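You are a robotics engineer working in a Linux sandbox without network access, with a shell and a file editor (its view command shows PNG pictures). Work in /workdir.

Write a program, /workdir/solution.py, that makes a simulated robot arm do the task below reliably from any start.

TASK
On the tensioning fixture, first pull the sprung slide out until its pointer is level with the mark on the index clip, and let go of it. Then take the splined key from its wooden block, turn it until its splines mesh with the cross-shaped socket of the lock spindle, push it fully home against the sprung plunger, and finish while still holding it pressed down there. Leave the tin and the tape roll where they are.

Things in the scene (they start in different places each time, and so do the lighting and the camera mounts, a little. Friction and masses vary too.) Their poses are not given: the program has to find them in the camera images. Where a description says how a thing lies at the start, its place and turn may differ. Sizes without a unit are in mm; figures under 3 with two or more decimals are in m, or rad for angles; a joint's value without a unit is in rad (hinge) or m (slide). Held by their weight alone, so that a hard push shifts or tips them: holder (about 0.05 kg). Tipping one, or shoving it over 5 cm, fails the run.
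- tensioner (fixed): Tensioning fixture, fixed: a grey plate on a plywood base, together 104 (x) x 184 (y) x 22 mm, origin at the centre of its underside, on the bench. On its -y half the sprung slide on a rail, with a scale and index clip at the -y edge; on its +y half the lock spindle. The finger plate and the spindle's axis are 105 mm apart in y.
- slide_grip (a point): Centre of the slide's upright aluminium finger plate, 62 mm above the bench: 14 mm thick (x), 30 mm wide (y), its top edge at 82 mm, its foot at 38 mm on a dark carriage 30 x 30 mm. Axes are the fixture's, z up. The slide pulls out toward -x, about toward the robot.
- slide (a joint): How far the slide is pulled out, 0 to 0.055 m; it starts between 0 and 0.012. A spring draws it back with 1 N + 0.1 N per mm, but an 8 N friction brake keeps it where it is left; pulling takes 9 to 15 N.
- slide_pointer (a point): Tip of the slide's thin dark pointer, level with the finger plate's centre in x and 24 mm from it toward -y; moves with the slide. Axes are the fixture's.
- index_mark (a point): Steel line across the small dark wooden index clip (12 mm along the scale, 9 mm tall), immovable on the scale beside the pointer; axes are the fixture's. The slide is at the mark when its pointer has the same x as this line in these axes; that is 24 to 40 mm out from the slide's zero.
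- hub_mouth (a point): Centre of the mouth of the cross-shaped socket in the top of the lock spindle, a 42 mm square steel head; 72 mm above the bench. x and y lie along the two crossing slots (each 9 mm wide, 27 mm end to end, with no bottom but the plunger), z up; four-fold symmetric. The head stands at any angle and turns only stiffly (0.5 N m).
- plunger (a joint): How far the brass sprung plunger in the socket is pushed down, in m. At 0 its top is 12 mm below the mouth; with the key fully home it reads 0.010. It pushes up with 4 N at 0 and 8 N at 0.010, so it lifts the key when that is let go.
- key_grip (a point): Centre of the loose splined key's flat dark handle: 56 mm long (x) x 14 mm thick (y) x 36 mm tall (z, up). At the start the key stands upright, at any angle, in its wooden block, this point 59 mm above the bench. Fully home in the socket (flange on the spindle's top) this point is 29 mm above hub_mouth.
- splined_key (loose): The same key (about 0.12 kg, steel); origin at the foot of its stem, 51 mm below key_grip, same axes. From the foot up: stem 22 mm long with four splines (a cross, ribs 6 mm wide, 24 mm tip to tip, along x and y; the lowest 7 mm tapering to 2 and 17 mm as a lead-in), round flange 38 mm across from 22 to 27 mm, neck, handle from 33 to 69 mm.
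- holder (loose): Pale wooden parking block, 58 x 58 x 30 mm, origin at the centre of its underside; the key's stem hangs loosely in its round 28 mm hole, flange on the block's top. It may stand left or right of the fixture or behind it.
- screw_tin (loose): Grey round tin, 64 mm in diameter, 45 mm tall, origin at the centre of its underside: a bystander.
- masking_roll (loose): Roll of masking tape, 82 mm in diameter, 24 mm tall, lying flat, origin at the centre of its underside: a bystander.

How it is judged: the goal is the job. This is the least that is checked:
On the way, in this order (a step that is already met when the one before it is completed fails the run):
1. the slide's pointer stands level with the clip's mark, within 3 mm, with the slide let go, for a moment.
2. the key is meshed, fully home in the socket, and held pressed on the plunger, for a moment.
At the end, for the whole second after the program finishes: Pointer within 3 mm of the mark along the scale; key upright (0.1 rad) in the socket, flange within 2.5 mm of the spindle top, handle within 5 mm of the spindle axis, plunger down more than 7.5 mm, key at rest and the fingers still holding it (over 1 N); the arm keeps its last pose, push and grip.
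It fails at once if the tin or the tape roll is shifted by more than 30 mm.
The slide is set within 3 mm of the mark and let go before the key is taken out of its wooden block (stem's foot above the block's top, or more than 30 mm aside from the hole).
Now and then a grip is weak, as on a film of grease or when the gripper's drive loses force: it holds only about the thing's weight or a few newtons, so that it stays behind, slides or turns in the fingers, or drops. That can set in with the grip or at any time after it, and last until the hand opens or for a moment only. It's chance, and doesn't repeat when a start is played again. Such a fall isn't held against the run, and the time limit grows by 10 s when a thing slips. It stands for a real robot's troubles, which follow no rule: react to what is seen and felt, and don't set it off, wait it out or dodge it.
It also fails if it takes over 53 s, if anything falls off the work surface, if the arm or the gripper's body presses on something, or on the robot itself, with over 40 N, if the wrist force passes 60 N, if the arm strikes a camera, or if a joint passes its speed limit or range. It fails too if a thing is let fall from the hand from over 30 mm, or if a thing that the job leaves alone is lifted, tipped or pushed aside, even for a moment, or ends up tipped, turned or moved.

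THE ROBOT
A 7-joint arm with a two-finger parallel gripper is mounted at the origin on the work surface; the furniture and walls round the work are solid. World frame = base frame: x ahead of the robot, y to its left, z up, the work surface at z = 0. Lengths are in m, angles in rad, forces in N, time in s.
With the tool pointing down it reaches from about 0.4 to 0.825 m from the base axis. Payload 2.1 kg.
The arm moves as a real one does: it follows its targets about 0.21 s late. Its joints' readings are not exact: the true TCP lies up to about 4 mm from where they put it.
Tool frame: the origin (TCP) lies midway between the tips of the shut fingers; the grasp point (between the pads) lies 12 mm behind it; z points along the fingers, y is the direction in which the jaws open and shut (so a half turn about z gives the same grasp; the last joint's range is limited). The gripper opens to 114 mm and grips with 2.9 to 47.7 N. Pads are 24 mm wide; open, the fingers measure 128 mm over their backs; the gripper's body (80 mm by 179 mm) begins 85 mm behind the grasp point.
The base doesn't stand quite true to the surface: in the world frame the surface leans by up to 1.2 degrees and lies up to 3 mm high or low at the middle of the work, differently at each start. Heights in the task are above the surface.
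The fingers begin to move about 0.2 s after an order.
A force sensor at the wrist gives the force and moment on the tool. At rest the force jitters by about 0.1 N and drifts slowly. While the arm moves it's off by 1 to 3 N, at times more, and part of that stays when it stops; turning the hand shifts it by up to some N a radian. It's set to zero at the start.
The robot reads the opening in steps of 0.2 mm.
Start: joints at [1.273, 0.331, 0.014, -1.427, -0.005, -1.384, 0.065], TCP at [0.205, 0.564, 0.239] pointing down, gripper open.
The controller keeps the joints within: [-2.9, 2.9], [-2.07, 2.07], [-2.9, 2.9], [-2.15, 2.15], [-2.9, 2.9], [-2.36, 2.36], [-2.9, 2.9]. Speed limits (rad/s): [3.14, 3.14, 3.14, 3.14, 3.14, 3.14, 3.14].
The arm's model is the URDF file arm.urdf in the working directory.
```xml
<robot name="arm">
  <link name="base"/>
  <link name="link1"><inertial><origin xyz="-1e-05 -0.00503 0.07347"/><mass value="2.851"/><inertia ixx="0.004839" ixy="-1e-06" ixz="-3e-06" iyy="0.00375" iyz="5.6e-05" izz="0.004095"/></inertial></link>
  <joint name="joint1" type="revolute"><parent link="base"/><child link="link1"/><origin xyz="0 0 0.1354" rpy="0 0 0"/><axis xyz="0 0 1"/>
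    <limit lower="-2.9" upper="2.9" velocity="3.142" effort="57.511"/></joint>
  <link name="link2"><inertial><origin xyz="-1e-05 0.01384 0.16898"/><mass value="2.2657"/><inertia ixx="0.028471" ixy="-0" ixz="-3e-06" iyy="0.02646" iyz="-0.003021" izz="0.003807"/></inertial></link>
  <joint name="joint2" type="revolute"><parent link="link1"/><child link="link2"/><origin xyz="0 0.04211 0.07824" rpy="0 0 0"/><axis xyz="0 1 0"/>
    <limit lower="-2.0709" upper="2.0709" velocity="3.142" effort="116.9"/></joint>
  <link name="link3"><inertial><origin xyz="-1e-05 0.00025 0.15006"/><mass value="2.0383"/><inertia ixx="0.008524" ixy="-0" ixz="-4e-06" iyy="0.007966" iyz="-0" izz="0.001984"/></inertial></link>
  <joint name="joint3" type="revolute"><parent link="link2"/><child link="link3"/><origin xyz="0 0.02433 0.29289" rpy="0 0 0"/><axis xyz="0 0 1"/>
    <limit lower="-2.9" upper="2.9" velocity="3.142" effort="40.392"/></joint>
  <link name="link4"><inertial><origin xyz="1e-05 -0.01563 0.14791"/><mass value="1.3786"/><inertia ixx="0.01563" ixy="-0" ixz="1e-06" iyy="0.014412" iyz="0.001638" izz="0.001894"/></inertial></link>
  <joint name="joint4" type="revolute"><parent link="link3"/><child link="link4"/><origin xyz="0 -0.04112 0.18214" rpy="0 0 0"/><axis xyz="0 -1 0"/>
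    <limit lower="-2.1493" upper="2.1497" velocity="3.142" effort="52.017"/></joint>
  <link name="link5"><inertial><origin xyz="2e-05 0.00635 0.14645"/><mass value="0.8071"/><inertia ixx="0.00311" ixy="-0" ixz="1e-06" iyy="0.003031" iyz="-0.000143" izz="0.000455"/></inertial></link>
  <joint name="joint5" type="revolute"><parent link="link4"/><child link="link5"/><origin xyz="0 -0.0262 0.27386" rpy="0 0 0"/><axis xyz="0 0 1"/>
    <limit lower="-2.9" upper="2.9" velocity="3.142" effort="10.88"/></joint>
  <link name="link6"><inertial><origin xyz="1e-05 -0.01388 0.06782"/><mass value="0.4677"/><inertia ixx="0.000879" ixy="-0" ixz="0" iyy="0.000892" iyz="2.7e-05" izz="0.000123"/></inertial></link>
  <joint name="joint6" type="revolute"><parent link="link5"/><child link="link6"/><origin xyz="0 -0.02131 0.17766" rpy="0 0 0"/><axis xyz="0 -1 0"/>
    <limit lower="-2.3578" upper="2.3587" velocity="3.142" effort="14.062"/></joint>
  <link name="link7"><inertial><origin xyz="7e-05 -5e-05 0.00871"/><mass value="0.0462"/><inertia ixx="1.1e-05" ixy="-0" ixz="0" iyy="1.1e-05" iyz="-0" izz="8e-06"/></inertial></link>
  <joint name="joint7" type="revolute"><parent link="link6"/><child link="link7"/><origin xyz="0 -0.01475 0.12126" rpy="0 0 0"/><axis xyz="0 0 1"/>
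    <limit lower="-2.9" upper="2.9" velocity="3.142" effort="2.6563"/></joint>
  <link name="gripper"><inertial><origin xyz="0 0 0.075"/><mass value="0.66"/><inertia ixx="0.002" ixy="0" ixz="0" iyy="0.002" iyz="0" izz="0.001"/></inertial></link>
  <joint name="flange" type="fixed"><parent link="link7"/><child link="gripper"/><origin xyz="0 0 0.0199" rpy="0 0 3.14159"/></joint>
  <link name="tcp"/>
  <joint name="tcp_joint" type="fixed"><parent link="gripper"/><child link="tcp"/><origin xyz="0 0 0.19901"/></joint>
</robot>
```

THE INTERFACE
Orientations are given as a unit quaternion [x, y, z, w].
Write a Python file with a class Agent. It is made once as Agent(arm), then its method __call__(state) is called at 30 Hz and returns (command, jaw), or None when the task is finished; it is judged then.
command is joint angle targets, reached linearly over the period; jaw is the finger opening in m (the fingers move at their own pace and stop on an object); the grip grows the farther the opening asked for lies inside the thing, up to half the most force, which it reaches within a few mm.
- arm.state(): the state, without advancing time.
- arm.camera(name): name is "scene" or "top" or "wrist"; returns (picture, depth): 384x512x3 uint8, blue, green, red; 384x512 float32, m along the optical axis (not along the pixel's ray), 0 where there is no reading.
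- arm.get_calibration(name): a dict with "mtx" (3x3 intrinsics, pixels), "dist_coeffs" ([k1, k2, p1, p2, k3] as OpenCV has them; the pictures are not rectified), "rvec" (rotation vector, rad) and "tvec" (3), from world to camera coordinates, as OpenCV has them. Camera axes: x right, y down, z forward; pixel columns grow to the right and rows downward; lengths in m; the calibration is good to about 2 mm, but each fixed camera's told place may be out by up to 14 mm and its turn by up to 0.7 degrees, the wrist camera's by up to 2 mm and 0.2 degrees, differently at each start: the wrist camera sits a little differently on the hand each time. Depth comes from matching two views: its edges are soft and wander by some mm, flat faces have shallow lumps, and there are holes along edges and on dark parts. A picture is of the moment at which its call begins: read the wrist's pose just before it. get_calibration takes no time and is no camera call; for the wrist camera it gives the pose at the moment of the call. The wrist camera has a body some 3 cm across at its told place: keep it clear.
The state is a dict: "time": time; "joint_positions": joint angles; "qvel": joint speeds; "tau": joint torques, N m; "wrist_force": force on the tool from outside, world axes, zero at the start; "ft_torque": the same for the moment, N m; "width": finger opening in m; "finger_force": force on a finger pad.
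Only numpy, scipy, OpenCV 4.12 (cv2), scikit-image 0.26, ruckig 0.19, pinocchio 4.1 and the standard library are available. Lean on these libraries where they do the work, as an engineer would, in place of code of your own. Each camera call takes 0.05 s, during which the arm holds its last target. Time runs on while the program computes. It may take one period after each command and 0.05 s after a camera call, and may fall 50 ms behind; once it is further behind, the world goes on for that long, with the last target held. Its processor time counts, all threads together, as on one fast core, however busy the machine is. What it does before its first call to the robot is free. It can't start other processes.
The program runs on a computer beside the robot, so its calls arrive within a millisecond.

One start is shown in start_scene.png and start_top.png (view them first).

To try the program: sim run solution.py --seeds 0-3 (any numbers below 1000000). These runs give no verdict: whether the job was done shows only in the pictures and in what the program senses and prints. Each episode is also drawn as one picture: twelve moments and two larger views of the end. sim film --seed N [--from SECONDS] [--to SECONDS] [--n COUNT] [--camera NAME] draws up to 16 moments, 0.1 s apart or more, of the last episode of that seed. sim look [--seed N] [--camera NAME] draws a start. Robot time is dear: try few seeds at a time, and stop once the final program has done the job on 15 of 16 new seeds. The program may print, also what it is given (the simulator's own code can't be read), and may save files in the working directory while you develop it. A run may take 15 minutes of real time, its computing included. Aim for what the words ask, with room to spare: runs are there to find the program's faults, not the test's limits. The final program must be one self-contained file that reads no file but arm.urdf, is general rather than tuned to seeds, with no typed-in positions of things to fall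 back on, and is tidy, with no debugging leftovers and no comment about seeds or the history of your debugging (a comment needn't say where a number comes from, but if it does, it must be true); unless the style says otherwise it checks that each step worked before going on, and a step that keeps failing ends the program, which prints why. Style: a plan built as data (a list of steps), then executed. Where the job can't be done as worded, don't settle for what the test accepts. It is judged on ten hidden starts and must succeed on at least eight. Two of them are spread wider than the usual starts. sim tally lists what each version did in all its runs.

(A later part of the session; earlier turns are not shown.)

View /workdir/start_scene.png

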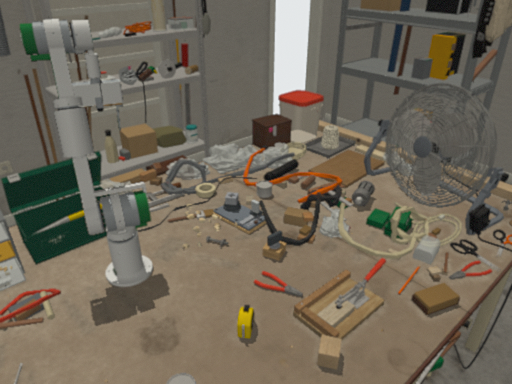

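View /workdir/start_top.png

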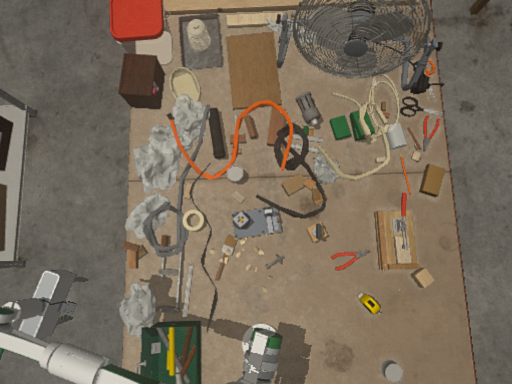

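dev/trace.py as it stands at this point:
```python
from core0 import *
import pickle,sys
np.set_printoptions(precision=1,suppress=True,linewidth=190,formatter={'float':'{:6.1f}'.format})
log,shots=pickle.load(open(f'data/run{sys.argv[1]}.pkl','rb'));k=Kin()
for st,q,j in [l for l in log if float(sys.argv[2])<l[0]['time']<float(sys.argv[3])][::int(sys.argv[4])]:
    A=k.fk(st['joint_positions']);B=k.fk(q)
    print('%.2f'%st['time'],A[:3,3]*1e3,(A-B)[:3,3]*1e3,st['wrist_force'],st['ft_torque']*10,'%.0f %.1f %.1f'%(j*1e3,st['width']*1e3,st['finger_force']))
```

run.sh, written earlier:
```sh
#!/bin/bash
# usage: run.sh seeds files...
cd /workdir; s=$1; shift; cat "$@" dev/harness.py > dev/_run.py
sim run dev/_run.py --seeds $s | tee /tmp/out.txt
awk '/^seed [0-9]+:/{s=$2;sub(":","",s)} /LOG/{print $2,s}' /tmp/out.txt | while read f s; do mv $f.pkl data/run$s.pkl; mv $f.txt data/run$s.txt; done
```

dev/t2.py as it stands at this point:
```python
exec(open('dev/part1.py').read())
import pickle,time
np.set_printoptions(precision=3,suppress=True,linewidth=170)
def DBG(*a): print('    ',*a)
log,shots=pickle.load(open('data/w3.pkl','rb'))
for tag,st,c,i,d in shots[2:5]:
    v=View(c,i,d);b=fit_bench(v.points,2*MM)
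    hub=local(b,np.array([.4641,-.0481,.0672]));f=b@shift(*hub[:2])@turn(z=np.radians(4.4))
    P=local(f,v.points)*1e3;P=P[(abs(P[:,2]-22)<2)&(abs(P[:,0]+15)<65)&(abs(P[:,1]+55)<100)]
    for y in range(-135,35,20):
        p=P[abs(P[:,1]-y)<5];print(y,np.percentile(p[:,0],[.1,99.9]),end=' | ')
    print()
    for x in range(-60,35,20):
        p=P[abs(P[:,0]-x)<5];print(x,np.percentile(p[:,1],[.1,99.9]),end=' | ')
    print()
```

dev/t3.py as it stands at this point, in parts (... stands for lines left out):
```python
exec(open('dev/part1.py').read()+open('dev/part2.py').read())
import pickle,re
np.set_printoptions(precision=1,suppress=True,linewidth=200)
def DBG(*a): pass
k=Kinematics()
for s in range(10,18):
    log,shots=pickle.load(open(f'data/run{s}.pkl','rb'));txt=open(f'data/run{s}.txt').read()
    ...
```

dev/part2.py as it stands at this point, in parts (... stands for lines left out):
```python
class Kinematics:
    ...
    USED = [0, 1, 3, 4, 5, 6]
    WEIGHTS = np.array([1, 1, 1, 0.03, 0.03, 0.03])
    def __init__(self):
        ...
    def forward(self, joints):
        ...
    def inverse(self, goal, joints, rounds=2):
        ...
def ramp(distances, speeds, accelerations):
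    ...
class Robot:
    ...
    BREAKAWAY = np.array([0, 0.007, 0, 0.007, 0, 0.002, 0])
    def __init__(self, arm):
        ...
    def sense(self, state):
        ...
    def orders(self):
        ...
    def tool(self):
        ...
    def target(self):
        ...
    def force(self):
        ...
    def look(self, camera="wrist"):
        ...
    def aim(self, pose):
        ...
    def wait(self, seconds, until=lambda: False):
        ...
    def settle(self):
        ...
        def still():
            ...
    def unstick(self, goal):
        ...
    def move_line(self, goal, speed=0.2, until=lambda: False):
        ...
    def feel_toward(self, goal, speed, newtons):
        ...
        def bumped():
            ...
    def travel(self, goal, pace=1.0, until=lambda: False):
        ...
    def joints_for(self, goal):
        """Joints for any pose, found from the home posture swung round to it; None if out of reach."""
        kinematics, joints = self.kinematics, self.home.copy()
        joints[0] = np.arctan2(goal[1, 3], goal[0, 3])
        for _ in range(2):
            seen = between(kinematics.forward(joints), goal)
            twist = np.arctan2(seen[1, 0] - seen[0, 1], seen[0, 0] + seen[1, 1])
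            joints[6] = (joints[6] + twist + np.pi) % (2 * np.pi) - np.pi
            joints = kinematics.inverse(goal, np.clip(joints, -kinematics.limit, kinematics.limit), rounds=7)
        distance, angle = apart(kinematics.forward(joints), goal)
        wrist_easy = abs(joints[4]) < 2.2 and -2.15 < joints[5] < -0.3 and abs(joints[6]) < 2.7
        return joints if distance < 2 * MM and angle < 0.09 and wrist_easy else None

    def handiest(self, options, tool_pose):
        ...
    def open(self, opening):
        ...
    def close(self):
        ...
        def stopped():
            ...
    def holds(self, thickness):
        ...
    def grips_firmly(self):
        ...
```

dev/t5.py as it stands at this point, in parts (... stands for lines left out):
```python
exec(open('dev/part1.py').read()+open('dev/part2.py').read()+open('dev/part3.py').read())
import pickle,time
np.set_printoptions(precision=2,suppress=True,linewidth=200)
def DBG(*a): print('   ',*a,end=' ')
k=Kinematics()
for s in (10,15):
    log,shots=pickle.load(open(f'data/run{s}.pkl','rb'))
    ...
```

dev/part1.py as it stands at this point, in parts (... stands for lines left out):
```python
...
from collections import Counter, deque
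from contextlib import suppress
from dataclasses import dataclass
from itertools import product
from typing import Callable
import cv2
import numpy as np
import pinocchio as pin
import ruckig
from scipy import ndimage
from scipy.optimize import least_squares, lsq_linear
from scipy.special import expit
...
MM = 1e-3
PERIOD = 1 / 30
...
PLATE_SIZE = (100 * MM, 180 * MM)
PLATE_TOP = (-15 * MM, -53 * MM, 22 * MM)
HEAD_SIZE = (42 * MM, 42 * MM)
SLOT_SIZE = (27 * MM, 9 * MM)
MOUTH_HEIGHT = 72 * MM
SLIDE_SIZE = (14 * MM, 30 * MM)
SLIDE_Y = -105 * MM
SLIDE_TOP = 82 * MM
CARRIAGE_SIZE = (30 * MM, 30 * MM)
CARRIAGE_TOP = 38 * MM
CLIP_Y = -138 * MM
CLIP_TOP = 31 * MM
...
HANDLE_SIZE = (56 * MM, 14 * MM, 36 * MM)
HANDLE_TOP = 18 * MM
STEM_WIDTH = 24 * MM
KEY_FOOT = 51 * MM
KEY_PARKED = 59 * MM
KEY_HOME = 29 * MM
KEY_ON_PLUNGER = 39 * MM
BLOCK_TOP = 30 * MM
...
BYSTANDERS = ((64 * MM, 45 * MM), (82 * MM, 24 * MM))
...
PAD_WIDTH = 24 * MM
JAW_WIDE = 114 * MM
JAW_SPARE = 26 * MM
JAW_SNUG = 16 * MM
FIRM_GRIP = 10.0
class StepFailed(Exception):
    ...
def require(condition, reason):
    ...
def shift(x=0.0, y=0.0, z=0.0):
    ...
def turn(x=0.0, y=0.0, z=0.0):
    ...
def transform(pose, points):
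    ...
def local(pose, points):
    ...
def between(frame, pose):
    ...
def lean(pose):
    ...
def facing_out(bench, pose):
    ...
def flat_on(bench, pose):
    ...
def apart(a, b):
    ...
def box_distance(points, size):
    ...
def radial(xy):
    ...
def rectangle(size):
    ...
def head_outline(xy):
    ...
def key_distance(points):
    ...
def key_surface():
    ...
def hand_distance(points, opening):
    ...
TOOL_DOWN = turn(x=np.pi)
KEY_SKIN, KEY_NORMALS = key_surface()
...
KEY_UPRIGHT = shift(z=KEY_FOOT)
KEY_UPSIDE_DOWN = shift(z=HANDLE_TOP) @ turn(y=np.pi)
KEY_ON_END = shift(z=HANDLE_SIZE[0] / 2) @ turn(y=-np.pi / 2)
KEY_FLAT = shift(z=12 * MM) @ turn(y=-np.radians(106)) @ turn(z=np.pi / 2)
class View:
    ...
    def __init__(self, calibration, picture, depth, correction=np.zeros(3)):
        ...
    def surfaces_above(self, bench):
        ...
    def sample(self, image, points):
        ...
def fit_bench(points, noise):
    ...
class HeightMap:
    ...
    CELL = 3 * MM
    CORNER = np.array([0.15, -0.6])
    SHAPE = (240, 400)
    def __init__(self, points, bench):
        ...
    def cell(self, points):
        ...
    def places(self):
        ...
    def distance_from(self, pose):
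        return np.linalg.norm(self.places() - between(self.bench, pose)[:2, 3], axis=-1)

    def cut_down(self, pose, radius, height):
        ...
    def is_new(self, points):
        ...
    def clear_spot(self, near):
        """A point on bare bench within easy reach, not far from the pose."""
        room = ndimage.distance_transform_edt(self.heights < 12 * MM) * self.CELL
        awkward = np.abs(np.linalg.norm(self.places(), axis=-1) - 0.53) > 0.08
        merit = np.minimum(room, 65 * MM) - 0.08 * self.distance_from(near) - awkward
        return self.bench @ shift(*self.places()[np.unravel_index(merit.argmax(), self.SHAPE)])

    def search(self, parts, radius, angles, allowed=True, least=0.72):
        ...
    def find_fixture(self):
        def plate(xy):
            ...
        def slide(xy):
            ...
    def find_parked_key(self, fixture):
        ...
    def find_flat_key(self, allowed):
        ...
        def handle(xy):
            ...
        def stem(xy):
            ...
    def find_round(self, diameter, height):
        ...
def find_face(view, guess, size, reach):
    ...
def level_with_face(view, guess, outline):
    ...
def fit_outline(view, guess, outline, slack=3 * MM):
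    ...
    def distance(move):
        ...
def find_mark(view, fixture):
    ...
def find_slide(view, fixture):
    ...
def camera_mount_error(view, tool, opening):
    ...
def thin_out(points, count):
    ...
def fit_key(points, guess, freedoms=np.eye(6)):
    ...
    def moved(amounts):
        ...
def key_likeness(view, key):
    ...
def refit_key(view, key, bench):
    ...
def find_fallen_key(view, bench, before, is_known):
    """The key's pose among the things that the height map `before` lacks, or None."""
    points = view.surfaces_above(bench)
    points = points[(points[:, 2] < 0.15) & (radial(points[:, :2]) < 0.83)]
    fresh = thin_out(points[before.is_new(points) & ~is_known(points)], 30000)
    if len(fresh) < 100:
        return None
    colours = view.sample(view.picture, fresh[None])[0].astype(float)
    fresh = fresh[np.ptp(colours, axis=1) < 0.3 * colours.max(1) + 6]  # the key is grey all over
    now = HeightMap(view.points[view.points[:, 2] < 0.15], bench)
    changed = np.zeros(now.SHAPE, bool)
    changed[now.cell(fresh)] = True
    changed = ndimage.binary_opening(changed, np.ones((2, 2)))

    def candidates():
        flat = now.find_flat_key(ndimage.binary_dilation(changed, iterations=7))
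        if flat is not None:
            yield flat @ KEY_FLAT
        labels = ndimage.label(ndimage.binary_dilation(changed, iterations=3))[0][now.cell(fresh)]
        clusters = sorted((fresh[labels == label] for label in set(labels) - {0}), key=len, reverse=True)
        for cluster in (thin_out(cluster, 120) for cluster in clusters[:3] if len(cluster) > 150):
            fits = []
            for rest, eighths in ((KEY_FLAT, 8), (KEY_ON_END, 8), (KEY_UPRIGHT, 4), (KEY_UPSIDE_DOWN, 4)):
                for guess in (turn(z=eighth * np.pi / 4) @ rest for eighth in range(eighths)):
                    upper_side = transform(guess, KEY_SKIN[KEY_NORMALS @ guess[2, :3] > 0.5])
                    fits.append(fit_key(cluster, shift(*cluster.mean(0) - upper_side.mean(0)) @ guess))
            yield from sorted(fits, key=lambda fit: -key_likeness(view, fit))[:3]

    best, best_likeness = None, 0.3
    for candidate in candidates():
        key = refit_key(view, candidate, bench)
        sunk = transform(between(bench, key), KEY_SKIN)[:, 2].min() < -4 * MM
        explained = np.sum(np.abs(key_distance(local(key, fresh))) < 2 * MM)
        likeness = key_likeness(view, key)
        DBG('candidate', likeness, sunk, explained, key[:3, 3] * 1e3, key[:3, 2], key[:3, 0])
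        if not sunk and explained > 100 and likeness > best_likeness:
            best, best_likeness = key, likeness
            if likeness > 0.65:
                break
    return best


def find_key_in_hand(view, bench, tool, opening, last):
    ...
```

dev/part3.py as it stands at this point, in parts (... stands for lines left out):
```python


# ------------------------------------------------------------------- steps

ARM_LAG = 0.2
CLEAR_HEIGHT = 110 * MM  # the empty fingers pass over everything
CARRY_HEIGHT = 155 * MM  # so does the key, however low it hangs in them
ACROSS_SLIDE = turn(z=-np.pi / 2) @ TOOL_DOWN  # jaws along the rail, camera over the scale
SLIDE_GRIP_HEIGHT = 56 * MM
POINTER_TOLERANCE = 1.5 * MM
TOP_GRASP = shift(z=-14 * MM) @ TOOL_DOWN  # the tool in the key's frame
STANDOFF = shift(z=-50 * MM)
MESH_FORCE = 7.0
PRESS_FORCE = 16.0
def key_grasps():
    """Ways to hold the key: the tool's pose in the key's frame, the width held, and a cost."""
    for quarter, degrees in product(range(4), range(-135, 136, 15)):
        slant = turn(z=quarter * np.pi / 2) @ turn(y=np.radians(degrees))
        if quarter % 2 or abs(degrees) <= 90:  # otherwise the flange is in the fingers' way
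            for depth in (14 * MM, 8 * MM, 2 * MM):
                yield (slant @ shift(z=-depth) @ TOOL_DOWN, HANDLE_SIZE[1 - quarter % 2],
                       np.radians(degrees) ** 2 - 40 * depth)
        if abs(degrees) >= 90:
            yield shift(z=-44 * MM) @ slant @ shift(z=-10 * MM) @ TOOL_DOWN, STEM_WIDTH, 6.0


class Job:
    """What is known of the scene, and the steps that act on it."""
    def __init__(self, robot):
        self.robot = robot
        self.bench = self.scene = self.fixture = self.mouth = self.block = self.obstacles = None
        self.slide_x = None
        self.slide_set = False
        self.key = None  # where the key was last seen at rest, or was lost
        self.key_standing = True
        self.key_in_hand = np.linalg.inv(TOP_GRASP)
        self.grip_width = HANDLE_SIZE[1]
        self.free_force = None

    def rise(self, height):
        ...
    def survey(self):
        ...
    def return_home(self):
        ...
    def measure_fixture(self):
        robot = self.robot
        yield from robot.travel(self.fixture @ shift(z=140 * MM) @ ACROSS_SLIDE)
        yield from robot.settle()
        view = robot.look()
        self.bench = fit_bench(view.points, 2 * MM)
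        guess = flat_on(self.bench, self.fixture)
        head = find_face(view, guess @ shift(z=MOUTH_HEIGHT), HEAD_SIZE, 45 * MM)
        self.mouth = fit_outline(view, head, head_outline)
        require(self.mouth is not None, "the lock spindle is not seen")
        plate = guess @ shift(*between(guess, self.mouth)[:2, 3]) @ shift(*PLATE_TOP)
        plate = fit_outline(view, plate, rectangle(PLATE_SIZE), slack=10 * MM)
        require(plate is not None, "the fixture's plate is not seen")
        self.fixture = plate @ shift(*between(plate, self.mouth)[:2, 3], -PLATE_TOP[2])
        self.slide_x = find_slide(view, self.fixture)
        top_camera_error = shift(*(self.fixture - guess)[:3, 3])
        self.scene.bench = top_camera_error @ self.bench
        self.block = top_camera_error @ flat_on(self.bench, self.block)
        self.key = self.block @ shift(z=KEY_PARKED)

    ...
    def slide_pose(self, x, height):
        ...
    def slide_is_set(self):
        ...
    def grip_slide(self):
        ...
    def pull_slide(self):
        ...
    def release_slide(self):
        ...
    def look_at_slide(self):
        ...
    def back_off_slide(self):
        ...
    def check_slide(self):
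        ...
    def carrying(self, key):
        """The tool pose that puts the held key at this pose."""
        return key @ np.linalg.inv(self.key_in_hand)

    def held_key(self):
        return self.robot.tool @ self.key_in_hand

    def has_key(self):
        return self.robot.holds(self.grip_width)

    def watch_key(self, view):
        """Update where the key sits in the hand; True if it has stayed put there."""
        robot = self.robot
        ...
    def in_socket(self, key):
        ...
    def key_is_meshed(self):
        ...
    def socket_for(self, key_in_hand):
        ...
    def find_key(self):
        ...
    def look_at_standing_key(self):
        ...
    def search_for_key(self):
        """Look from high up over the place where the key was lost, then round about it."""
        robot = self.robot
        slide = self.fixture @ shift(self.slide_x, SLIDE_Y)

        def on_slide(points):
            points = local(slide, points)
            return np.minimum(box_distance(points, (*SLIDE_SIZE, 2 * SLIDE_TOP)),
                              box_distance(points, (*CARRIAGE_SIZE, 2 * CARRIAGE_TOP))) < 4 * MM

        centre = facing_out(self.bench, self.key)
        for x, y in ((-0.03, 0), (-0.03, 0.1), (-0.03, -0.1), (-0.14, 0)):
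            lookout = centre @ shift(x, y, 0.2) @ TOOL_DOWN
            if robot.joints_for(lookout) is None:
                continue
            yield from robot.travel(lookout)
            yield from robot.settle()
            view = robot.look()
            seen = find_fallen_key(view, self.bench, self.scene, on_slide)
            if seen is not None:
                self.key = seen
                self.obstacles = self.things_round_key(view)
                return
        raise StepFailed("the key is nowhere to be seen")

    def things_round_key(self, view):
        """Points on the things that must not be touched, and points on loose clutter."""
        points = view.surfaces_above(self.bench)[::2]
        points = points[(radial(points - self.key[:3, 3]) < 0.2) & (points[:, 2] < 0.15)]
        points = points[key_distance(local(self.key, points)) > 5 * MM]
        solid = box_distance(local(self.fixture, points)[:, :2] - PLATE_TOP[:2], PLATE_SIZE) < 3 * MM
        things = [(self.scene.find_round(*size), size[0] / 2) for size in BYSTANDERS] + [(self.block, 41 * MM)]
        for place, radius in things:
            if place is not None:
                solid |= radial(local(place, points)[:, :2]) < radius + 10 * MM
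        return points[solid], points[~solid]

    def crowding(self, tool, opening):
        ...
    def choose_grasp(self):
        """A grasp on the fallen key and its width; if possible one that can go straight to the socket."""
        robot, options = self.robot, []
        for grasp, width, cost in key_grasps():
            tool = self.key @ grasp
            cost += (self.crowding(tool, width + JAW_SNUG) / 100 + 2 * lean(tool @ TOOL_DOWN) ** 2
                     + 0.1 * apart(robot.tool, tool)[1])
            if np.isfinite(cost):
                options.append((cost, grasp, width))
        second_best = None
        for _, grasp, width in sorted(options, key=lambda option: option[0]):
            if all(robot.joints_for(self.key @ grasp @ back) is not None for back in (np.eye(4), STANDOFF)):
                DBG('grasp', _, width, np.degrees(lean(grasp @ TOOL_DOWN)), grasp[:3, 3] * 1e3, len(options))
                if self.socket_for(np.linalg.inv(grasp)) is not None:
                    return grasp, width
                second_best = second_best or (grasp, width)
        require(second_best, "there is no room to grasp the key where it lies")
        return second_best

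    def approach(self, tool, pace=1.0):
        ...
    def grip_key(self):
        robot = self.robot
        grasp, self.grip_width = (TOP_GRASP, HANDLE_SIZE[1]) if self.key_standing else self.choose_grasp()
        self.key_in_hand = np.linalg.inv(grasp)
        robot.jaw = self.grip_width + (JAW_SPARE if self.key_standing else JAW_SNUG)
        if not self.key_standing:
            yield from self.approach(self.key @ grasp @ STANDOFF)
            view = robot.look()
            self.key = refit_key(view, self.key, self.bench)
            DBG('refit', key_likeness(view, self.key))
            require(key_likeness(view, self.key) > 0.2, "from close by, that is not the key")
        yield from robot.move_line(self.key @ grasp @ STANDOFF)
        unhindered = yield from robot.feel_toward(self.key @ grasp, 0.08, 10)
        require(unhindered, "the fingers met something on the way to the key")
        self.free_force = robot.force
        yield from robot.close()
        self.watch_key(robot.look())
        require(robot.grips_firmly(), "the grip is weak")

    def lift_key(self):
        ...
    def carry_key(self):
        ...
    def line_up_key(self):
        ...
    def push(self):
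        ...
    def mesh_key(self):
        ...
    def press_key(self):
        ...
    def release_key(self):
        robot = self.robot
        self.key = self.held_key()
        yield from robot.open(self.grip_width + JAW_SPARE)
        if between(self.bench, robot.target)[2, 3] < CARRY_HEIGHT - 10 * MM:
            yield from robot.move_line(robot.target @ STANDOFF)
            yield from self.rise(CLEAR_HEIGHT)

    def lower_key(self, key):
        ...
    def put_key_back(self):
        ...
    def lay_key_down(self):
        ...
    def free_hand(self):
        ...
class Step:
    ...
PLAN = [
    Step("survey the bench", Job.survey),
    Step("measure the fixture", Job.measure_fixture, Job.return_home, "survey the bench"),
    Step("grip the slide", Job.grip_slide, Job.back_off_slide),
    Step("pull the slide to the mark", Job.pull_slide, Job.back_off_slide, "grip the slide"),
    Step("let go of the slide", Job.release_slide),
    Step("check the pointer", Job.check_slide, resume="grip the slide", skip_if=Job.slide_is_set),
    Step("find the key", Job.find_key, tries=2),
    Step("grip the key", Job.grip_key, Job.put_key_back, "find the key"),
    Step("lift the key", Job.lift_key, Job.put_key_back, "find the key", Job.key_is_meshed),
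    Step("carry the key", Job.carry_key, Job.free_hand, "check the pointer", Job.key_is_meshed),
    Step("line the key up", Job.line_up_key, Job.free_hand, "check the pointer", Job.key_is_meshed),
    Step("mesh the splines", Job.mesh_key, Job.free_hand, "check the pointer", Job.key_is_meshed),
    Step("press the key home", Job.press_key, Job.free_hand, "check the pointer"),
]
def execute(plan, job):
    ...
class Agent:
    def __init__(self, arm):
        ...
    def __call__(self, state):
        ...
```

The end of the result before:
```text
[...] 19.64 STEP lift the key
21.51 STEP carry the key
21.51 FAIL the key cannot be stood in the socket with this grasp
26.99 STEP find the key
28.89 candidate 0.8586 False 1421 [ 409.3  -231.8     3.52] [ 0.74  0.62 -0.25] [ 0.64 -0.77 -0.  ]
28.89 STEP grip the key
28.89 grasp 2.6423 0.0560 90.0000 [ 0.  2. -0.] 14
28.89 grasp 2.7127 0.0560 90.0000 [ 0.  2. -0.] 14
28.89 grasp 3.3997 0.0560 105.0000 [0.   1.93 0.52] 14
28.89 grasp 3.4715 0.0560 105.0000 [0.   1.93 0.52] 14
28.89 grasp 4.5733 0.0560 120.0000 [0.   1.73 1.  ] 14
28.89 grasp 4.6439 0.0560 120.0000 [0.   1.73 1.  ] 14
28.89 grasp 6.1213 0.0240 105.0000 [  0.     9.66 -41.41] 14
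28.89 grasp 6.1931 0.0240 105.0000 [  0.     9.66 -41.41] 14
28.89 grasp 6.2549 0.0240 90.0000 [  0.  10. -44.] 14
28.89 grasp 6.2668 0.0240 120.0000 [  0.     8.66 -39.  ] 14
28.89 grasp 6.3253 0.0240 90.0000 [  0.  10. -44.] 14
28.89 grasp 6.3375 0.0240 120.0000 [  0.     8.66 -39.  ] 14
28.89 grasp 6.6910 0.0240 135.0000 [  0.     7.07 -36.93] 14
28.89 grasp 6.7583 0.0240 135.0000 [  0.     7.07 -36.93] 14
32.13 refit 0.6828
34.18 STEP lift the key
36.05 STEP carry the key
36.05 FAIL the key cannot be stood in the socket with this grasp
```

```bash
cd /workdir; for s in 21 22 23 24; do cp data/run$s.pkl data/dropb$s.pkl; done; python3 dev/trace.py 22 16.3 18.3 2; python3 - <<'E'
import pickle,cv2,numpy as np
ims=[]
for s,js in((21,(9,12)),(22,(10,)),(23,(9,))):
    _,sh=pickle.load(open(f'data/run{s}.pkl','rb'));ims+=[sh[j][3][:310] for j in js]
cv2.imwrite('/tmp/a.png',cv2.resize(np.vstack([np.hstack(ims[:2]),np.hstack(ims[2:])]),None,fx=1.7,fy=1.7,interpolation=cv2.INTER_CUBIC))
E
sim film --seed 21 --from 11.3 --to 12.5 --n 9 --camera wrist
```

View /tmp/a.png

```text
16.32 [ 569.6   11.8   49.1] [   0.2    0.0    1.0] [  -0.2    0.7    0.5] [   0.2   -2.9    0.0] 72 72.0 0.0
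16.38 [ 569.6   11.8   48.7] [   0.2   -0.0    0.7] [  -0.1    1.0    0.6] [   0.1   -2.8    0.1] 72 72.0 0.0
16.45 [ 569.6   11.8   48.5] [   0.2   -0.0    0.5] [  -0.6    1.2    0.5] [   0.3   -2.8    0.2] 72 72.0 0.0
16.52 [ 569.6   11.7   48.4] [   0.1   -0.0    0.3] [  -0.5    1.3    0.6] [   0.2   -2.7    0.1] 72 72.0 0.0
16.63 [ 569.5   11.7   48.2] [   0.2    0.2    0.1] [  -0.5    1.0    0.6] [   0.2   -2.7    0.3] 72 72.0 0.0
16.70 [ 569.5   11.7   48.2] [   0.3    0.5   -0.1] [  -0.6    1.3    0.7] [   0.2   -2.8    0.2] 72 72.0 0.0
16.77 [ 569.4   11.6   47.9] [   0.4    0.7   -0.5] [  -0.4    1.4    1.1] [   0.3   -2.7    0.2] 72 72.0 0.0
16.83 [ 568.4   11.4   47.5] [  -0.6    0.5   -0.9] [  -0.4    1.5    0.8] [   0.2   -2.7    0.3] 72 72.0 0.0
16.90 [ 567.4   11.2   47.2] [  -1.4    0.3   -1.0] [  -0.5    1.3   -0.1] [   0.2   -2.7    0.3] 72 72.0 0.0
16.97 [ 567.5   10.7   47.3] [  -0.3   -0.3    0.7] [  -0.8    0.7    0.4] [   0.1   -2.7    0.6] 72 72.0 0.0
17.03 [ 567.8   10.7   47.4] [   2.2   -0.4    4.5] [  -0.8    0.9    0.7] [   0.1   -2.8    0.4] 72 72.0 0.0
17.10 [ 567.7   10.8   47.2] [   4.9   -0.6    8.8] [  -0.6    0.7    0.6] [   0.1   -2.7    0.3] 72 72.0 0.0
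17.17 [ 568.5   10.9   46.4] [   8.5   -0.7   12.4] [   0.1    1.0    1.5] [   0.1   -3.0    0.4] 72 72.0 0.0
17.23 [ 567.1   11.0   43.5] [   9.9   -0.8   14.1] [  -1.1    0.6    1.3] [   0.2   -2.8    0.2] 72 72.0 0.0
17.30 [ 564.6   11.0   39.6] [  10.2   -1.0   14.7] [  -0.7    0.6    0.6] [   0.1   -3.0   -0.0] 72 72.0 0.0
17.37 [ 561.7   11.0   35.2] [  10.1   -1.1   14.8] [  -0.1    1.5    0.3] [   0.3   -2.8    0.3] 72 72.0 0.0
17.43 [ 558.8   11.0   30.6] [  10.0   -1.4   14.7] [  -1.1    1.3   -0.3] [   0.1   -3.0    0.3] 72 72.0 0.0
17.50 [ 555.8   11.0   25.9] [   9.8   -1.6   14.5] [  -0.8    0.7    0.2] [   0.0   -2.8    0.1] 72 72.0 0.0
17.57 [ 552.8   11.0   21.3] [   9.1   -1.8   13.5] [  -0.2    1.0   -0.1] [  -0.0   -2.9    0.3] 72 72.0 0.0
17.63 [ 550.0   11.3   16.7] [   7.2   -1.5   10.6] [   0.2    0.6    0.0] [  -0.0   -2.8    0.3] 72 72.0 0.0
17.70 [ 547.3   11.7   12.6] [   4.6   -1.2    6.7] [   0.1    0.6    0.0] [   0.1   -2.9    0.1] 72 72.0 0.0
17.77 [ 546.4   11.9   10.9] [   3.7   -0.9    5.0] [   3.0    0.4    8.1] [   3.2   -0.6   -1.4] 72 72.0 3.6
17.83 [ 546.3   12.0   10.7] [   3.7   -0.8    4.8] [   3.5    0.4   11.2] [   4.0    1.4   -1.1] 72 72.0 5.2
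17.90 [ 546.3   12.0   10.6] [  -0.0    0.0   -0.1] [   4.1    0.4   12.3] [   5.1    2.3   -1.5] 82 72.0 5.9
17.97 [ 546.3   12.0   10.6] [   0.0    0.0   -0.0] [   3.0    0.6   10.7] [   4.3    2.0   -0.9] 82 72.0 5.0
18.03 [ 546.4   12.0   10.7] [   0.1   -0.0    0.1] [   2.8    0.6    9.4] [   3.8    1.4   -0.8] 82 72.0 4.4
18.10 [ 546.4   11.3   10.9] [   0.0   -0.7    0.2] [   2.5   -0.3    8.5] [   2.3    0.4   -0.3] 82 73.6 4.3
18.17 [ 546.3    8.5   11.2] [  -0.0   -3.6    0.5] [   2.0   -1.5    8.1] [  -0.4    0.3    1.6] 82 79.2 4.2
18.23 [ 546.2    7.5   11.4] [  -0.6   -4.5   -0.0] [   2.2   -1.1    7.4] [   0.2   -0.3    1.0] 82 81.3 3.8
picture: /workdir/pics/part_0_21.png
```

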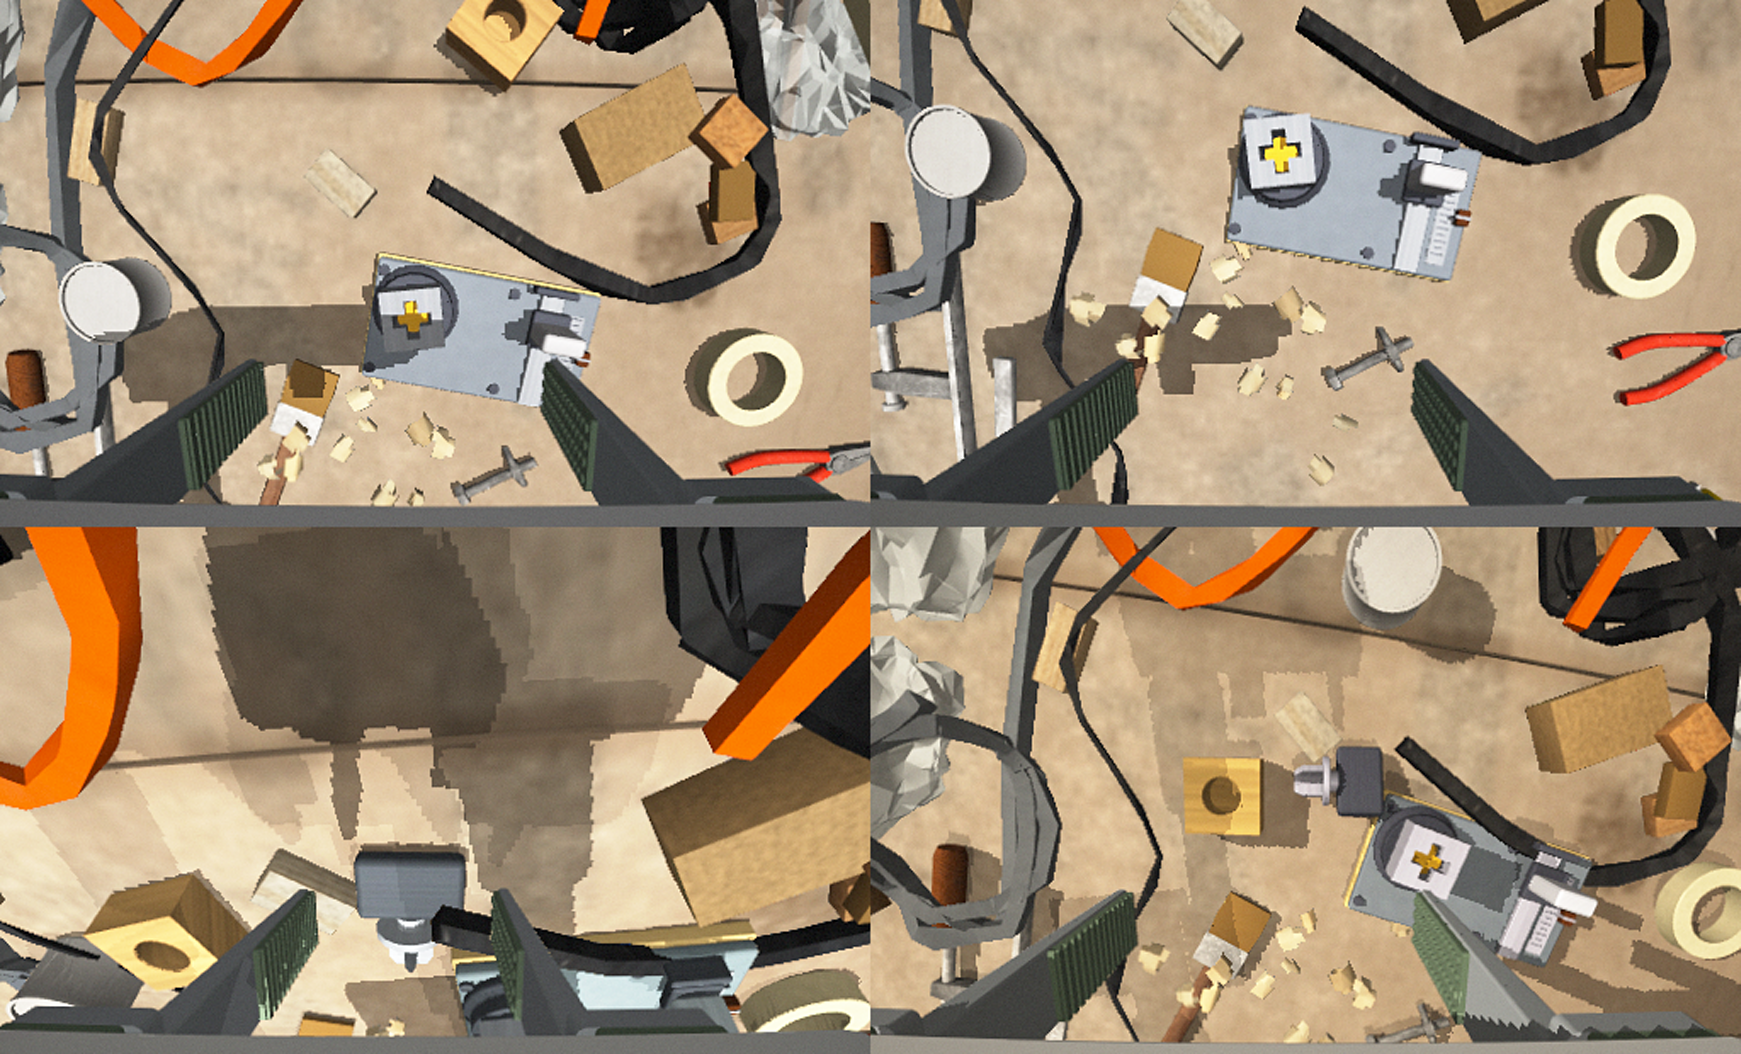

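```bash
cd /workdir; cp data/drop22.pkl data/run922.pkl; python3 dev/trace.py 922 25.4 26.7 3; sim film --seed 21 --from 11.3 --to 12.8 --n 6 --camera scene; sim tally | tail -3
```

View /workdir/pics/part_0_21.png

```text
25.41 [ 557.8    6.6   35.8] [   8.8   -5.3   15.8] [  -0.1    2.1    0.7] [  -1.1   -2.5    0.2] 82 82.0 0.0
25.51 [ 554.1    9.0   29.1] [   8.6   -5.2   15.9] [   0.1    1.5    1.1] [  -1.3   -2.4    0.1] 82 82.0 0.0
25.61 [ 550.5   11.3   22.3] [   7.9   -4.8   15.0] [  -0.0    1.2    0.7] [  -1.3   -2.5    0.2] 82 82.0 0.0
25.71 [ 547.0   13.5   15.7] [   5.3   -3.2   10.2] [  -0.3    0.7   -0.2] [  -1.1   -2.3    0.4] 82 82.0 0.0
25.81 [ 544.2   15.3   10.4] [   2.5   -1.4    5.0] [   0.2    1.3    0.2] [  -1.3   -2.6    0.2] 82 82.0 0.0
25.91 [ 542.7   16.2    7.6] [   1.1   -0.5    2.1] [  -0.2    0.9    0.9] [  -1.2   -2.5    0.3] 82 82.0 0.0
26.01 [ 542.2   16.6    6.4] [   0.5   -0.2    0.9] [  -0.1    1.3    0.4] [  -1.1   -2.6    0.2] 0 82.0 0.0
26.11 [ 541.9   16.7    5.9] [   0.3   -0.0    0.4] [  -0.2    1.6    0.6] [  -0.9   -2.4    0.3] 0 82.0 0.0
26.21 [ 541.8   16.7    5.6] [   0.2    0.0    0.2] [  -0.1    1.2    1.0] [  -1.2   -2.4    0.3] 0 80.4 0.0
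26.31 [ 541.8   16.8    5.5] [   0.1    0.0    0.1] [   0.2    1.3    0.8] [  -1.2   -2.6    0.3] 0 69.4 0.0
26.41 [ 541.7   16.4    5.5] [   0.0   -0.3    0.0] [   0.4    0.3    1.1] [  -3.0   -2.1    1.4] 0 56.4 0.6
26.51 [ 541.6   16.6    5.5] [  -0.1   -0.1    0.0] [  -0.1    0.6    1.0] [  -2.4   -2.0    1.1] 0 55.9 23.8
26.66 [ 541.6   16.5    5.5] [  -0.1   -0.2    0.0] [  -0.3    0.6    0.9] [  -2.0   -1.8    1.0] 0 55.9 23.8
picture: /workdir/pics/part_1_21.png
version 6, dev/_run.py: 4 runs, on seeds 20-23; peak wrist force 35 N, highest fall 86 mm, largest shift of a thing to be left alone 57 mm
version 7, dev/_run.py: 4 runs, on seeds 21-24; peak wrist force 17 N, highest fall 85 mm, largest shift of a thing to be left alone 16 mm
The program as it stands hasn't run.
```

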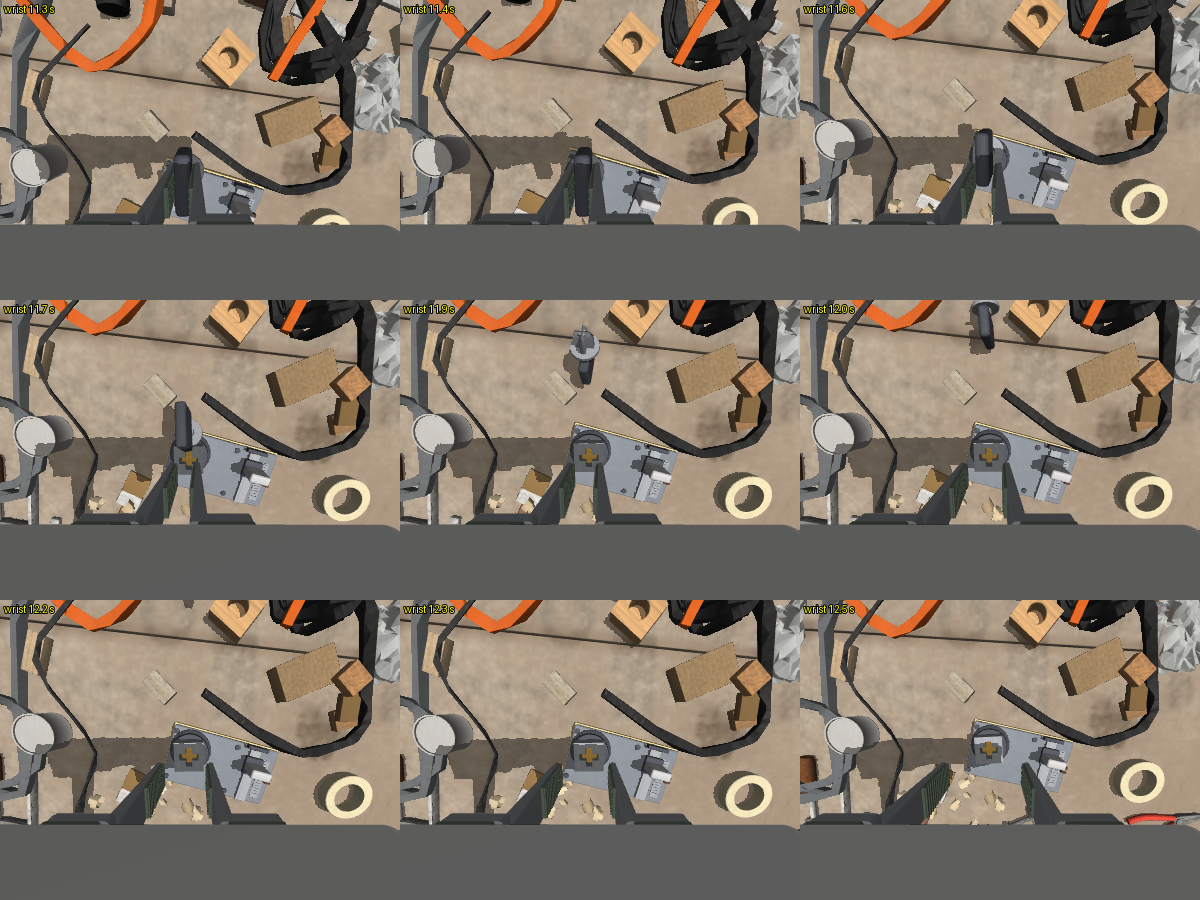

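```bash
cd /workdir; cat > dev/t7.py <<'E'
exec(open('dev/part1.py').read()+open('dev/part2.py').read().replace("return joints if distance","return joints if ALL[0] and distance<.002 and angle<.09 or distance")+open('dev/part3.py').read())
np.set_printoptions(precision=2,suppress=True,linewidth=200)
ALL=[1]
class A:
    def state(s):return dict(joint_positions=np.array([1.273,0.331,0.014,-1.427,-0.005,-1.384,0.065]),wrist_force=np.zeros(3))
r=Robot(A())
for name,z,tilts in(('socket',.1,(75,-75,60,-60)),('pick',.01,(31,-31))):
  for d in tilts:
    print(name,d)
    for a in range(0,360,30):
        T=shift(.46 if z>.05 else .5,0,z)@turn(z=np.radians(a))@turn(y=np.radians(d))@TOOL_DOWN;q=r.joints_for(T)
        if q is not None:print('   ',a,q,round(apart(r.kinematics.forward(q),T)[1],3))
E
python3 dev/t7.py
```

```text
socket 75
    0 [ 0.04  1.06  0.01 -1.11  0.05 -2.28  0.06] 0.0
    30 [ 0.26  1.01  0.01 -1.24 -0.31 -2.17 -0.24] 0.0
    60 [ 0.46  0.89  0.01 -1.52 -0.6  -1.93 -0.39] 0.0
    90 [ 0.65  0.73  0.01 -1.89 -0.87 -1.65 -0.4 ] 0.0
    240 [-0.74  0.58  0.01 -2.12  1.24 -1.43  0.44] 0.034
    270 [-0.59  0.73  0.01 -1.77  0.94 -1.68  0.53] 0.0
    300 [-0.4   0.89  0.01 -1.43  0.69 -1.96  0.52] 0.0
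    330 [-0.18  1.01  0.01 -1.18  0.42 -2.19  0.36] 0.0
socket -75
    60 [-0.74  0.58  0.01 -2.12  1.24 -1.43 -2.7 ] 0.034
    90 [-0.59  0.73  0.01 -1.77  0.94 -1.68 -2.61] 0.0
    120 [-0.4   0.89  0.01 -1.43  0.69 -1.96 -2.63] 0.0
    150 [-0.18  1.01  0.01 -1.18  0.42 -2.19 -2.78] 0.0
    210 [ 0.26  1.01  0.01 -1.24 -0.31 -2.17  2.88] 0.03
    240 [ 0.46  0.89  0.01 -1.52 -0.6  -1.93  2.75] 0.0
    270 [ 0.65  0.73  0.01 -1.89 -0.87 -1.65  2.75] 0.0
socket 60
    0 [ 0.04  0.89  0.01 -1.23  0.04 -2.06  0.05] 0.0
    30 [ 0.24  0.85  0.01 -1.35 -0.26 -1.97 -0.23] 0.0
    60 [ 0.44  0.73  0.01 -1.6  -0.53 -1.75 -0.42] 0.0
    90 [ 0.61  0.56  0.01 -1.94 -0.79 -1.48 -0.51] 0.0
    240 [-0.65  0.38  0.01 -2.12  1.12 -1.24  0.69] 0.05
    270 [-0.54  0.56  0.01 -1.82  0.85 -1.5   0.65] 0.0
    300 [-0.36  0.73  0.01 -1.51  0.6  -1.78  0.54] 0.0
    330 [-0.16  0.85  0.01 -1.3   0.34 -1.99  0.34] 0.0
socket -60
    60 [-0.65  0.38  0.01 -2.12  1.12 -1.24 -2.45] 0.05
    90 [-0.54  0.56  0.01 -1.82  0.85 -1.5  -2.5 ] 0.0
    120 [-0.36  0.73  0.01 -1.51  0.6  -1.78 -2.6 ] 0.0
    150 [-0.16  0.85  0.01 -1.3   0.34 -1.99 -2.8 ] 0.0
    210 [ 0.24  0.85  0.01 -1.34 -0.26 -1.97  2.88] 0.036
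    240 [ 0.44  0.73  0.01 -1.6  -0.53 -1.75  2.72] 0.0
    270 [ 0.61  0.56  0.01 -1.94 -0.79 -1.48  2.63] 0.0
pick 31
    0 [ 0.05  0.71  0.01 -1.49  0.02 -1.47  0.05] 0.0
    30 [ 0.18  0.69  0.01 -1.57 -0.18 -1.41 -0.26] 0.0
    60 [ 0.3   0.6   0.01 -1.73 -0.38 -1.25 -0.53] 0.0
    90 [ 0.38  0.48  0.01 -1.96 -0.6  -1.02 -0.77] 0.0
    120 [ 0.39  0.38  0.01 -2.12 -0.76 -0.82 -1.08] 0.081
    240 [-0.31  0.35  0.01 -2.08  0.81 -0.76  1.19] 0.0
    270 [-0.29  0.48  0.01 -1.87  0.6  -1.04  0.92] 0.0
    300 [-0.21  0.6   0.01 -1.67  0.41 -1.27  0.65] 0.0
    330 [-0.09  0.69  0.01 -1.53  0.22 -1.42  0.36] 0.0
pick -31
    60 [-0.31  0.35  0.01 -2.08  0.81 -0.76 -1.96] 0.0
    90 [-0.29  0.48  0.01 -1.87  0.6  -1.04 -2.22] 0.0
    120 [-0.21  0.6   0.01 -1.67  0.41 -1.27 -2.49] 0.0
    150 [-0.09  0.69  0.01 -1.53  0.22 -1.42 -2.78] 0.0
    210 [ 0.18  0.69  0.01 -1.56 -0.18 -1.41  2.88] 0.01
    240 [ 0.3   0.6   0.01 -1.73 -0.38 -1.25  2.61] 0.0
    270 [ 0.38  0.48  0.01 -1.96 -0.6  -1.02  2.37] 0.0
    300 [ 0.39  0.38  0.01 -2.12 -0.76 -0.82  2.06] 0.081
```

```bash
cd /workdir; python3 - <<'E'
def rep(s,a,b):
    assert a in s,a
    return s.replace(a,b)
s=open('dev/part2.py').read()
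s=rep(s,"-2.15 < joints[5] < -0.3 and abs(joints[6]) < 2.7","-2.24 < joints[5] < -0.3 and abs(joints[6]) < 2.83")
open('dev/part2.py','w').write(s)
s=open('dev/part1.py').read()
s=rep(s,"(radial(points[:, :2]) < 0.83)]","(radial(points[:, :2] - view.pose[:2, 3]) < 0.24)]")
s=rep(s,"- 0.53) > 0.08","- 0.56) > 0.07").replace("np.linalg.norm(self.places(), axis=-1)","radial(self.places())").replace("np.linalg.norm(self.places() - between(self.bench, pose)[:2, 3], axis=-1)","radial(self.places() - between(self.bench, pose)[:2, 3])")
open('dev/part1.py','w').write(s)
s=open('dev/part3.py').read()
s=rep(s,"CARRY_HEIGHT = 155 * MM  # so does the key, however low it hangs in them","CARRY_HEIGHT = 135 * MM  # so does the key in them")
a=s.index("        if quarter % 2 or abs(degrees) <= 90");b=s.index("\n\nclass Job")
s=s[:a]+'''        for depth in (14 * MM, 8 * MM, 2 * MM):
            grasp, cost = slant @ shift(z=-depth) @ TOOL_DOWN, np.radians(degrees) ** 2 - 40 * depth
            if quarter % 2:
                yield shift(z=-4 * MM) @ grasp, HANDLE_SIZE[0], cost
            elif abs(degrees) <= 90:  # otherwise the flange is in the fingers' way
                yield grasp, HANDLE_SIZE[1], cost
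            if abs(degrees) >= 90:
                yield shift(z=-44 * MM) @ grasp @ shift(z=3 * MM), STEM_WIDTH, cost + 3
'''+s[b:]
s=rep(s,"((-0.03, 0), (-0.03, 0.1), (-0.03, -0.1), (-0.14, 0))","((-0.02, 0), (0.17, 0), (0, 0.2), (-0.13, 0), (0, -0.2))")
s=rep(s,"centre @ shift(x, y, 0.2) @ TOOL_DOWN","centre @ shift(x, y, 0.21) @ TOOL_DOWN")
s=rep(s,'''            seen = find_fallen_key(''','''            self.bench = fit_bench(view.points, 2 * MM)
            seen = find_fallen_key(''')
s=rep(s,"(self.crowding(tool, width + JAW_SNUG) / 100 +","(np.log1p(self.crowding(tool, width + JAW_SNUG) / 5) +")
s=rep(s,'''        return points[solid], points[~solid]''','''        for tool, opening in self.bumps:
            solid |= hand_distance(local(tool, points), opening) < 8 * MM
        return points[solid], points[~solid]''')
s=rep(s,'''        unhindered = yield from robot.feel_toward(self.key @ grasp, 0.08, 10)
        require(unhindered, "the fingers met something on the way to the key")
''','''        if not (yield from robot.feel_toward(self.key @ grasp, 0.08 if self.key_standing else 0.05, 10)):
            self.bumps.append((robot.tool, robot.jaw))
            raise StepFailed("the fingers met something on the way to the key")
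''')
s=rep(s,"        self.free_force = None\n","        self.free_force = None\n        self.bumps = []\n")
s=rep(s,"robot.jaw = self.grip_width + (JAW_SPARE if self.key_standing else JAW_SNUG)","robot.jaw = self.opening_round_key()")
s=rep(s,"robot.open(self.grip_width + JAW_SPARE)","robot.open(self.opening_round_key())")
s=rep(s,'''    def has_key(self):''','''    def opening_round_key(self):
        return self.grip_width + (JAW_SPARE if self.key_standing else JAW_SNUG)

    def has_key(self):''')
open('dev/part3.py','w').write(s)
E
cat > dev/show.sh <<'E'
for s in "$@"; do echo == $s; sed -n '/FAIL/,$p' /workdir/data/run$s.txt | grep -v "inhand\|search\|watch\|candidate -" | awk '/ grasp /{if(g++>0)next} !/ grasp /{g=0} {print}' | head -45; done
E
dev/run.sh 24-27 dev/part[123].py dev/noslide.py dev/inj_drop.py; bash dev/show.sh 24 25 26 27; sim tally | tail -2
```

```text
seed 24: stopped at 53.00 s: out of time (53.0 s, 3.23 s of it while the program computed)
  peaks (forces smoothed over 0.04 s; joint_speed as a share of its limit): {'wrist_N': 14.59, 'joint_speed': 0.65}
  printed:
    inject drop 10.04 0.37
    could not carry the key: the key is not in the hand
    could not grip the key: the fingers met something on the way to the key
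    could not carry the key: the key cannot be stood in the socket with this grasp
seed 25: stopped at 63.00 s: out of time (63.0 s, 19.58 s of it while the program computed)
  peaks (forces smoothed over 0.04 s; joint_speed as a share of its limit): {'wrist_N': 7.19, 'joint_speed': 0.63}
  printed:
    inject drop 10.68 0.83
    could not carry the key: the key is not in the hand
    could not grip the key: the key is not in the hand
    could not grip the key: the key is not in the hand
    could not find the key: the key is nowhere to be seen
seed 26: ran (28.61 s, 4.67 s of it while the program computed)
  peaks (forces smoothed over 0.04 s; joint_speed as a share of its limit): {'wrist_N': 1.77, 'joint_speed': 0.5}
  printed:
    could not lift the key: the key slips in the fingers
    inject drop 15.87 0.48
    could not carry the key: the key is not in the hand
    could not grip the key: there is no room to grasp the key where it lies
    could not grip the key: there is no room to grasp the key where it lies
    could not grip the key: there is no room to grasp the key where it lies
    could not grip the key: there is no room to grasp the key where it lies
    giving up after 4 tries
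    LOG data/r138168
seed 27: ran (40.33 s, 5.97 s of it while the program computed)
  peaks (forces smoothed over 0.04 s; joint_speed as a share of its limit): {'wrist_N': 14.17, 'joint_speed': 0.63}
  printed:
    inject drop 10.26 1.05
    could not carry the key: the key is not in the hand
    key home: flange +0.1 mm from the spindle, pressed with 16 N
    LOG data/r457019
seed 24 drawn, picture: /workdir/pics/film_32_24.png
seed 25 drawn, picture: /workdir/pics/film_32_25.png
seed 26 drawn, picture: /workdir/pics/film_32_26.png
seed 27 drawn, picture: /workdir/pics/film_32_27.png
4 run
== 24
10.43 FAIL the key is not in the hand
10.92 STEP find the key
12.95 candidate 0.6335 False 578 [ 464.75 -123.78    6.15] [ 0.12  0.96 -0.24] [ 0.99 -0.12  0.02]
12.95 STEP grip the key
12.95 grasp 3.4008 0.0560 105.0000 [0.   1.93 0.52] 12
17.62 refit 0.6314
19.64 STEP lift the key
21.51 STEP carry the key
21.51 FAIL the key cannot be stood in the socket with this grasp
26.99 STEP find the key
28.89 candidate 0.8586 False 1421 [ 409.3  -231.8     3.52] [ 0.74  0.62 -0.25] [ 0.64 -0.77 -0.  ]
28.89 STEP grip the key
28.89 grasp 2.6423 0.0560 90.0000 [ 0.  2. -0.] 14
32.13 refit 0.6828
34.18 STEP lift the key
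36.05 STEP carry the key
36.05 FAIL the key cannot be stood in the socket with this grasp
40.97 STEP find the key
42.43 candidate 0.8267 False 1413 [ 408.62 -231.44    3.51] [ 0.74  0.62 -0.25] [ 0.64 -0.77 -0.01]
42.43 STEP grip the key
42.43 grasp 2.6425 0.0560 90.0000 [ 0.  2. -0.] 14
45.64 refit 0.7269
47.62 STEP lift the key
49.49 STEP carry the key
49.49 FAIL the key cannot be stood in the socket with this grasp
== 25
== 26
 8.59 FAIL the key slips in the fingers
10.54 STEP find the key
11.41 outline [ 0.14 -0.17 -0.1 ] 0.7436 0.0000 1429
11.41 STEP grip the key
13.79 STEP lift the key
15.39 STEP carry the key
16.18 FAIL the key is not in the hand
16.59 STEP find the key
18.19 candidate 0.7363 False 1067 [ 507.73 -188.87   18.59] [0.84 0.54 0.08] [ 0.45 -0.76  0.48]
18.19 STEP grip the key
18.19 FAIL there is no room to grasp the key where it lies
20.07 STEP find the key
21.61 candidate 0.7577 False 1159 [ 508.97 -188.15   18.55] [0.84 0.54 0.07] [ 0.45 -0.76  0.48]
21.61 STEP grip the key
21.61 FAIL there is no room to grasp the key where it lies
23.52 STEP find the key
23.96 candidate 0.6943 False 1147 [ 507.78 -188.69   18.42] [0.84 0.54 0.06] [ 0.45 -0.75  0.48]
23.96 STEP grip the key
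23.96 FAIL there is no room to grasp the key where it lies
25.82 STEP find the key
26.25 candidate 0.7405 False 1142 [ 508.85 -187.75   18.48] [0.83 0.56 0.06] [ 0.46 -0.74  0.49]
26.25 STEP grip the key
26.25 FAIL there is no room to grasp the key where it lies
== 27
10.59 FAIL the key is not in the hand
11.04 STEP find the key
13.38 candidate 0.1028 False 138 [ 619.2  -214.4    30.12] [ 0.91  0.17 -0.37] [0.31 0.32 0.9 ]
20.02 candidate 0.1323 False 269 [635.68 327.56  50.35] [-0.75  0.66  0.03] [0.58 0.63 0.51]
23.00 candidate 0.7532 False 1298 [ 329.58 -178.92    7.81] [ 0.95  0.17 -0.26] [ 0.17 -0.99 -0.  ]
23.00 STEP grip the key
23.00 grasp 2.2355 0.0560 75.0000 [ 0.    1.93 -4.52] 34
26.39 refit 0.6456
28.71 STEP lift the key
30.48 STEP carry the key
33.73 STEP line the key up
35.01 outline [-0.07 -3.45  1.57] 0.9381 0.1460 1115
35.01 STEP mesh the splines
36.19 mesh [-0.25  0.45 40.53] 0.1288 0.0000
36.19 STEP press the key home
37.38 press [ 0.3   0.04 29.6 ] 26.5000 7.4028 0.0093
38.23 press [-0.54  0.11 29.12] 22.8995 12.0029 0.0092
38.98 press [-0.64  0.19 29.13] 20.8285 15.9430 0.0156
version 8, dev/_run.py: 4 runs, on seeds 24-27; peak wrist force 15 N, highest fall 78 mm, largest shift of a thing to be left alone 0 mm
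The program as it stands hasn't run.
sed: can't read /workdir/data/run25.txt: No such file or directory
```

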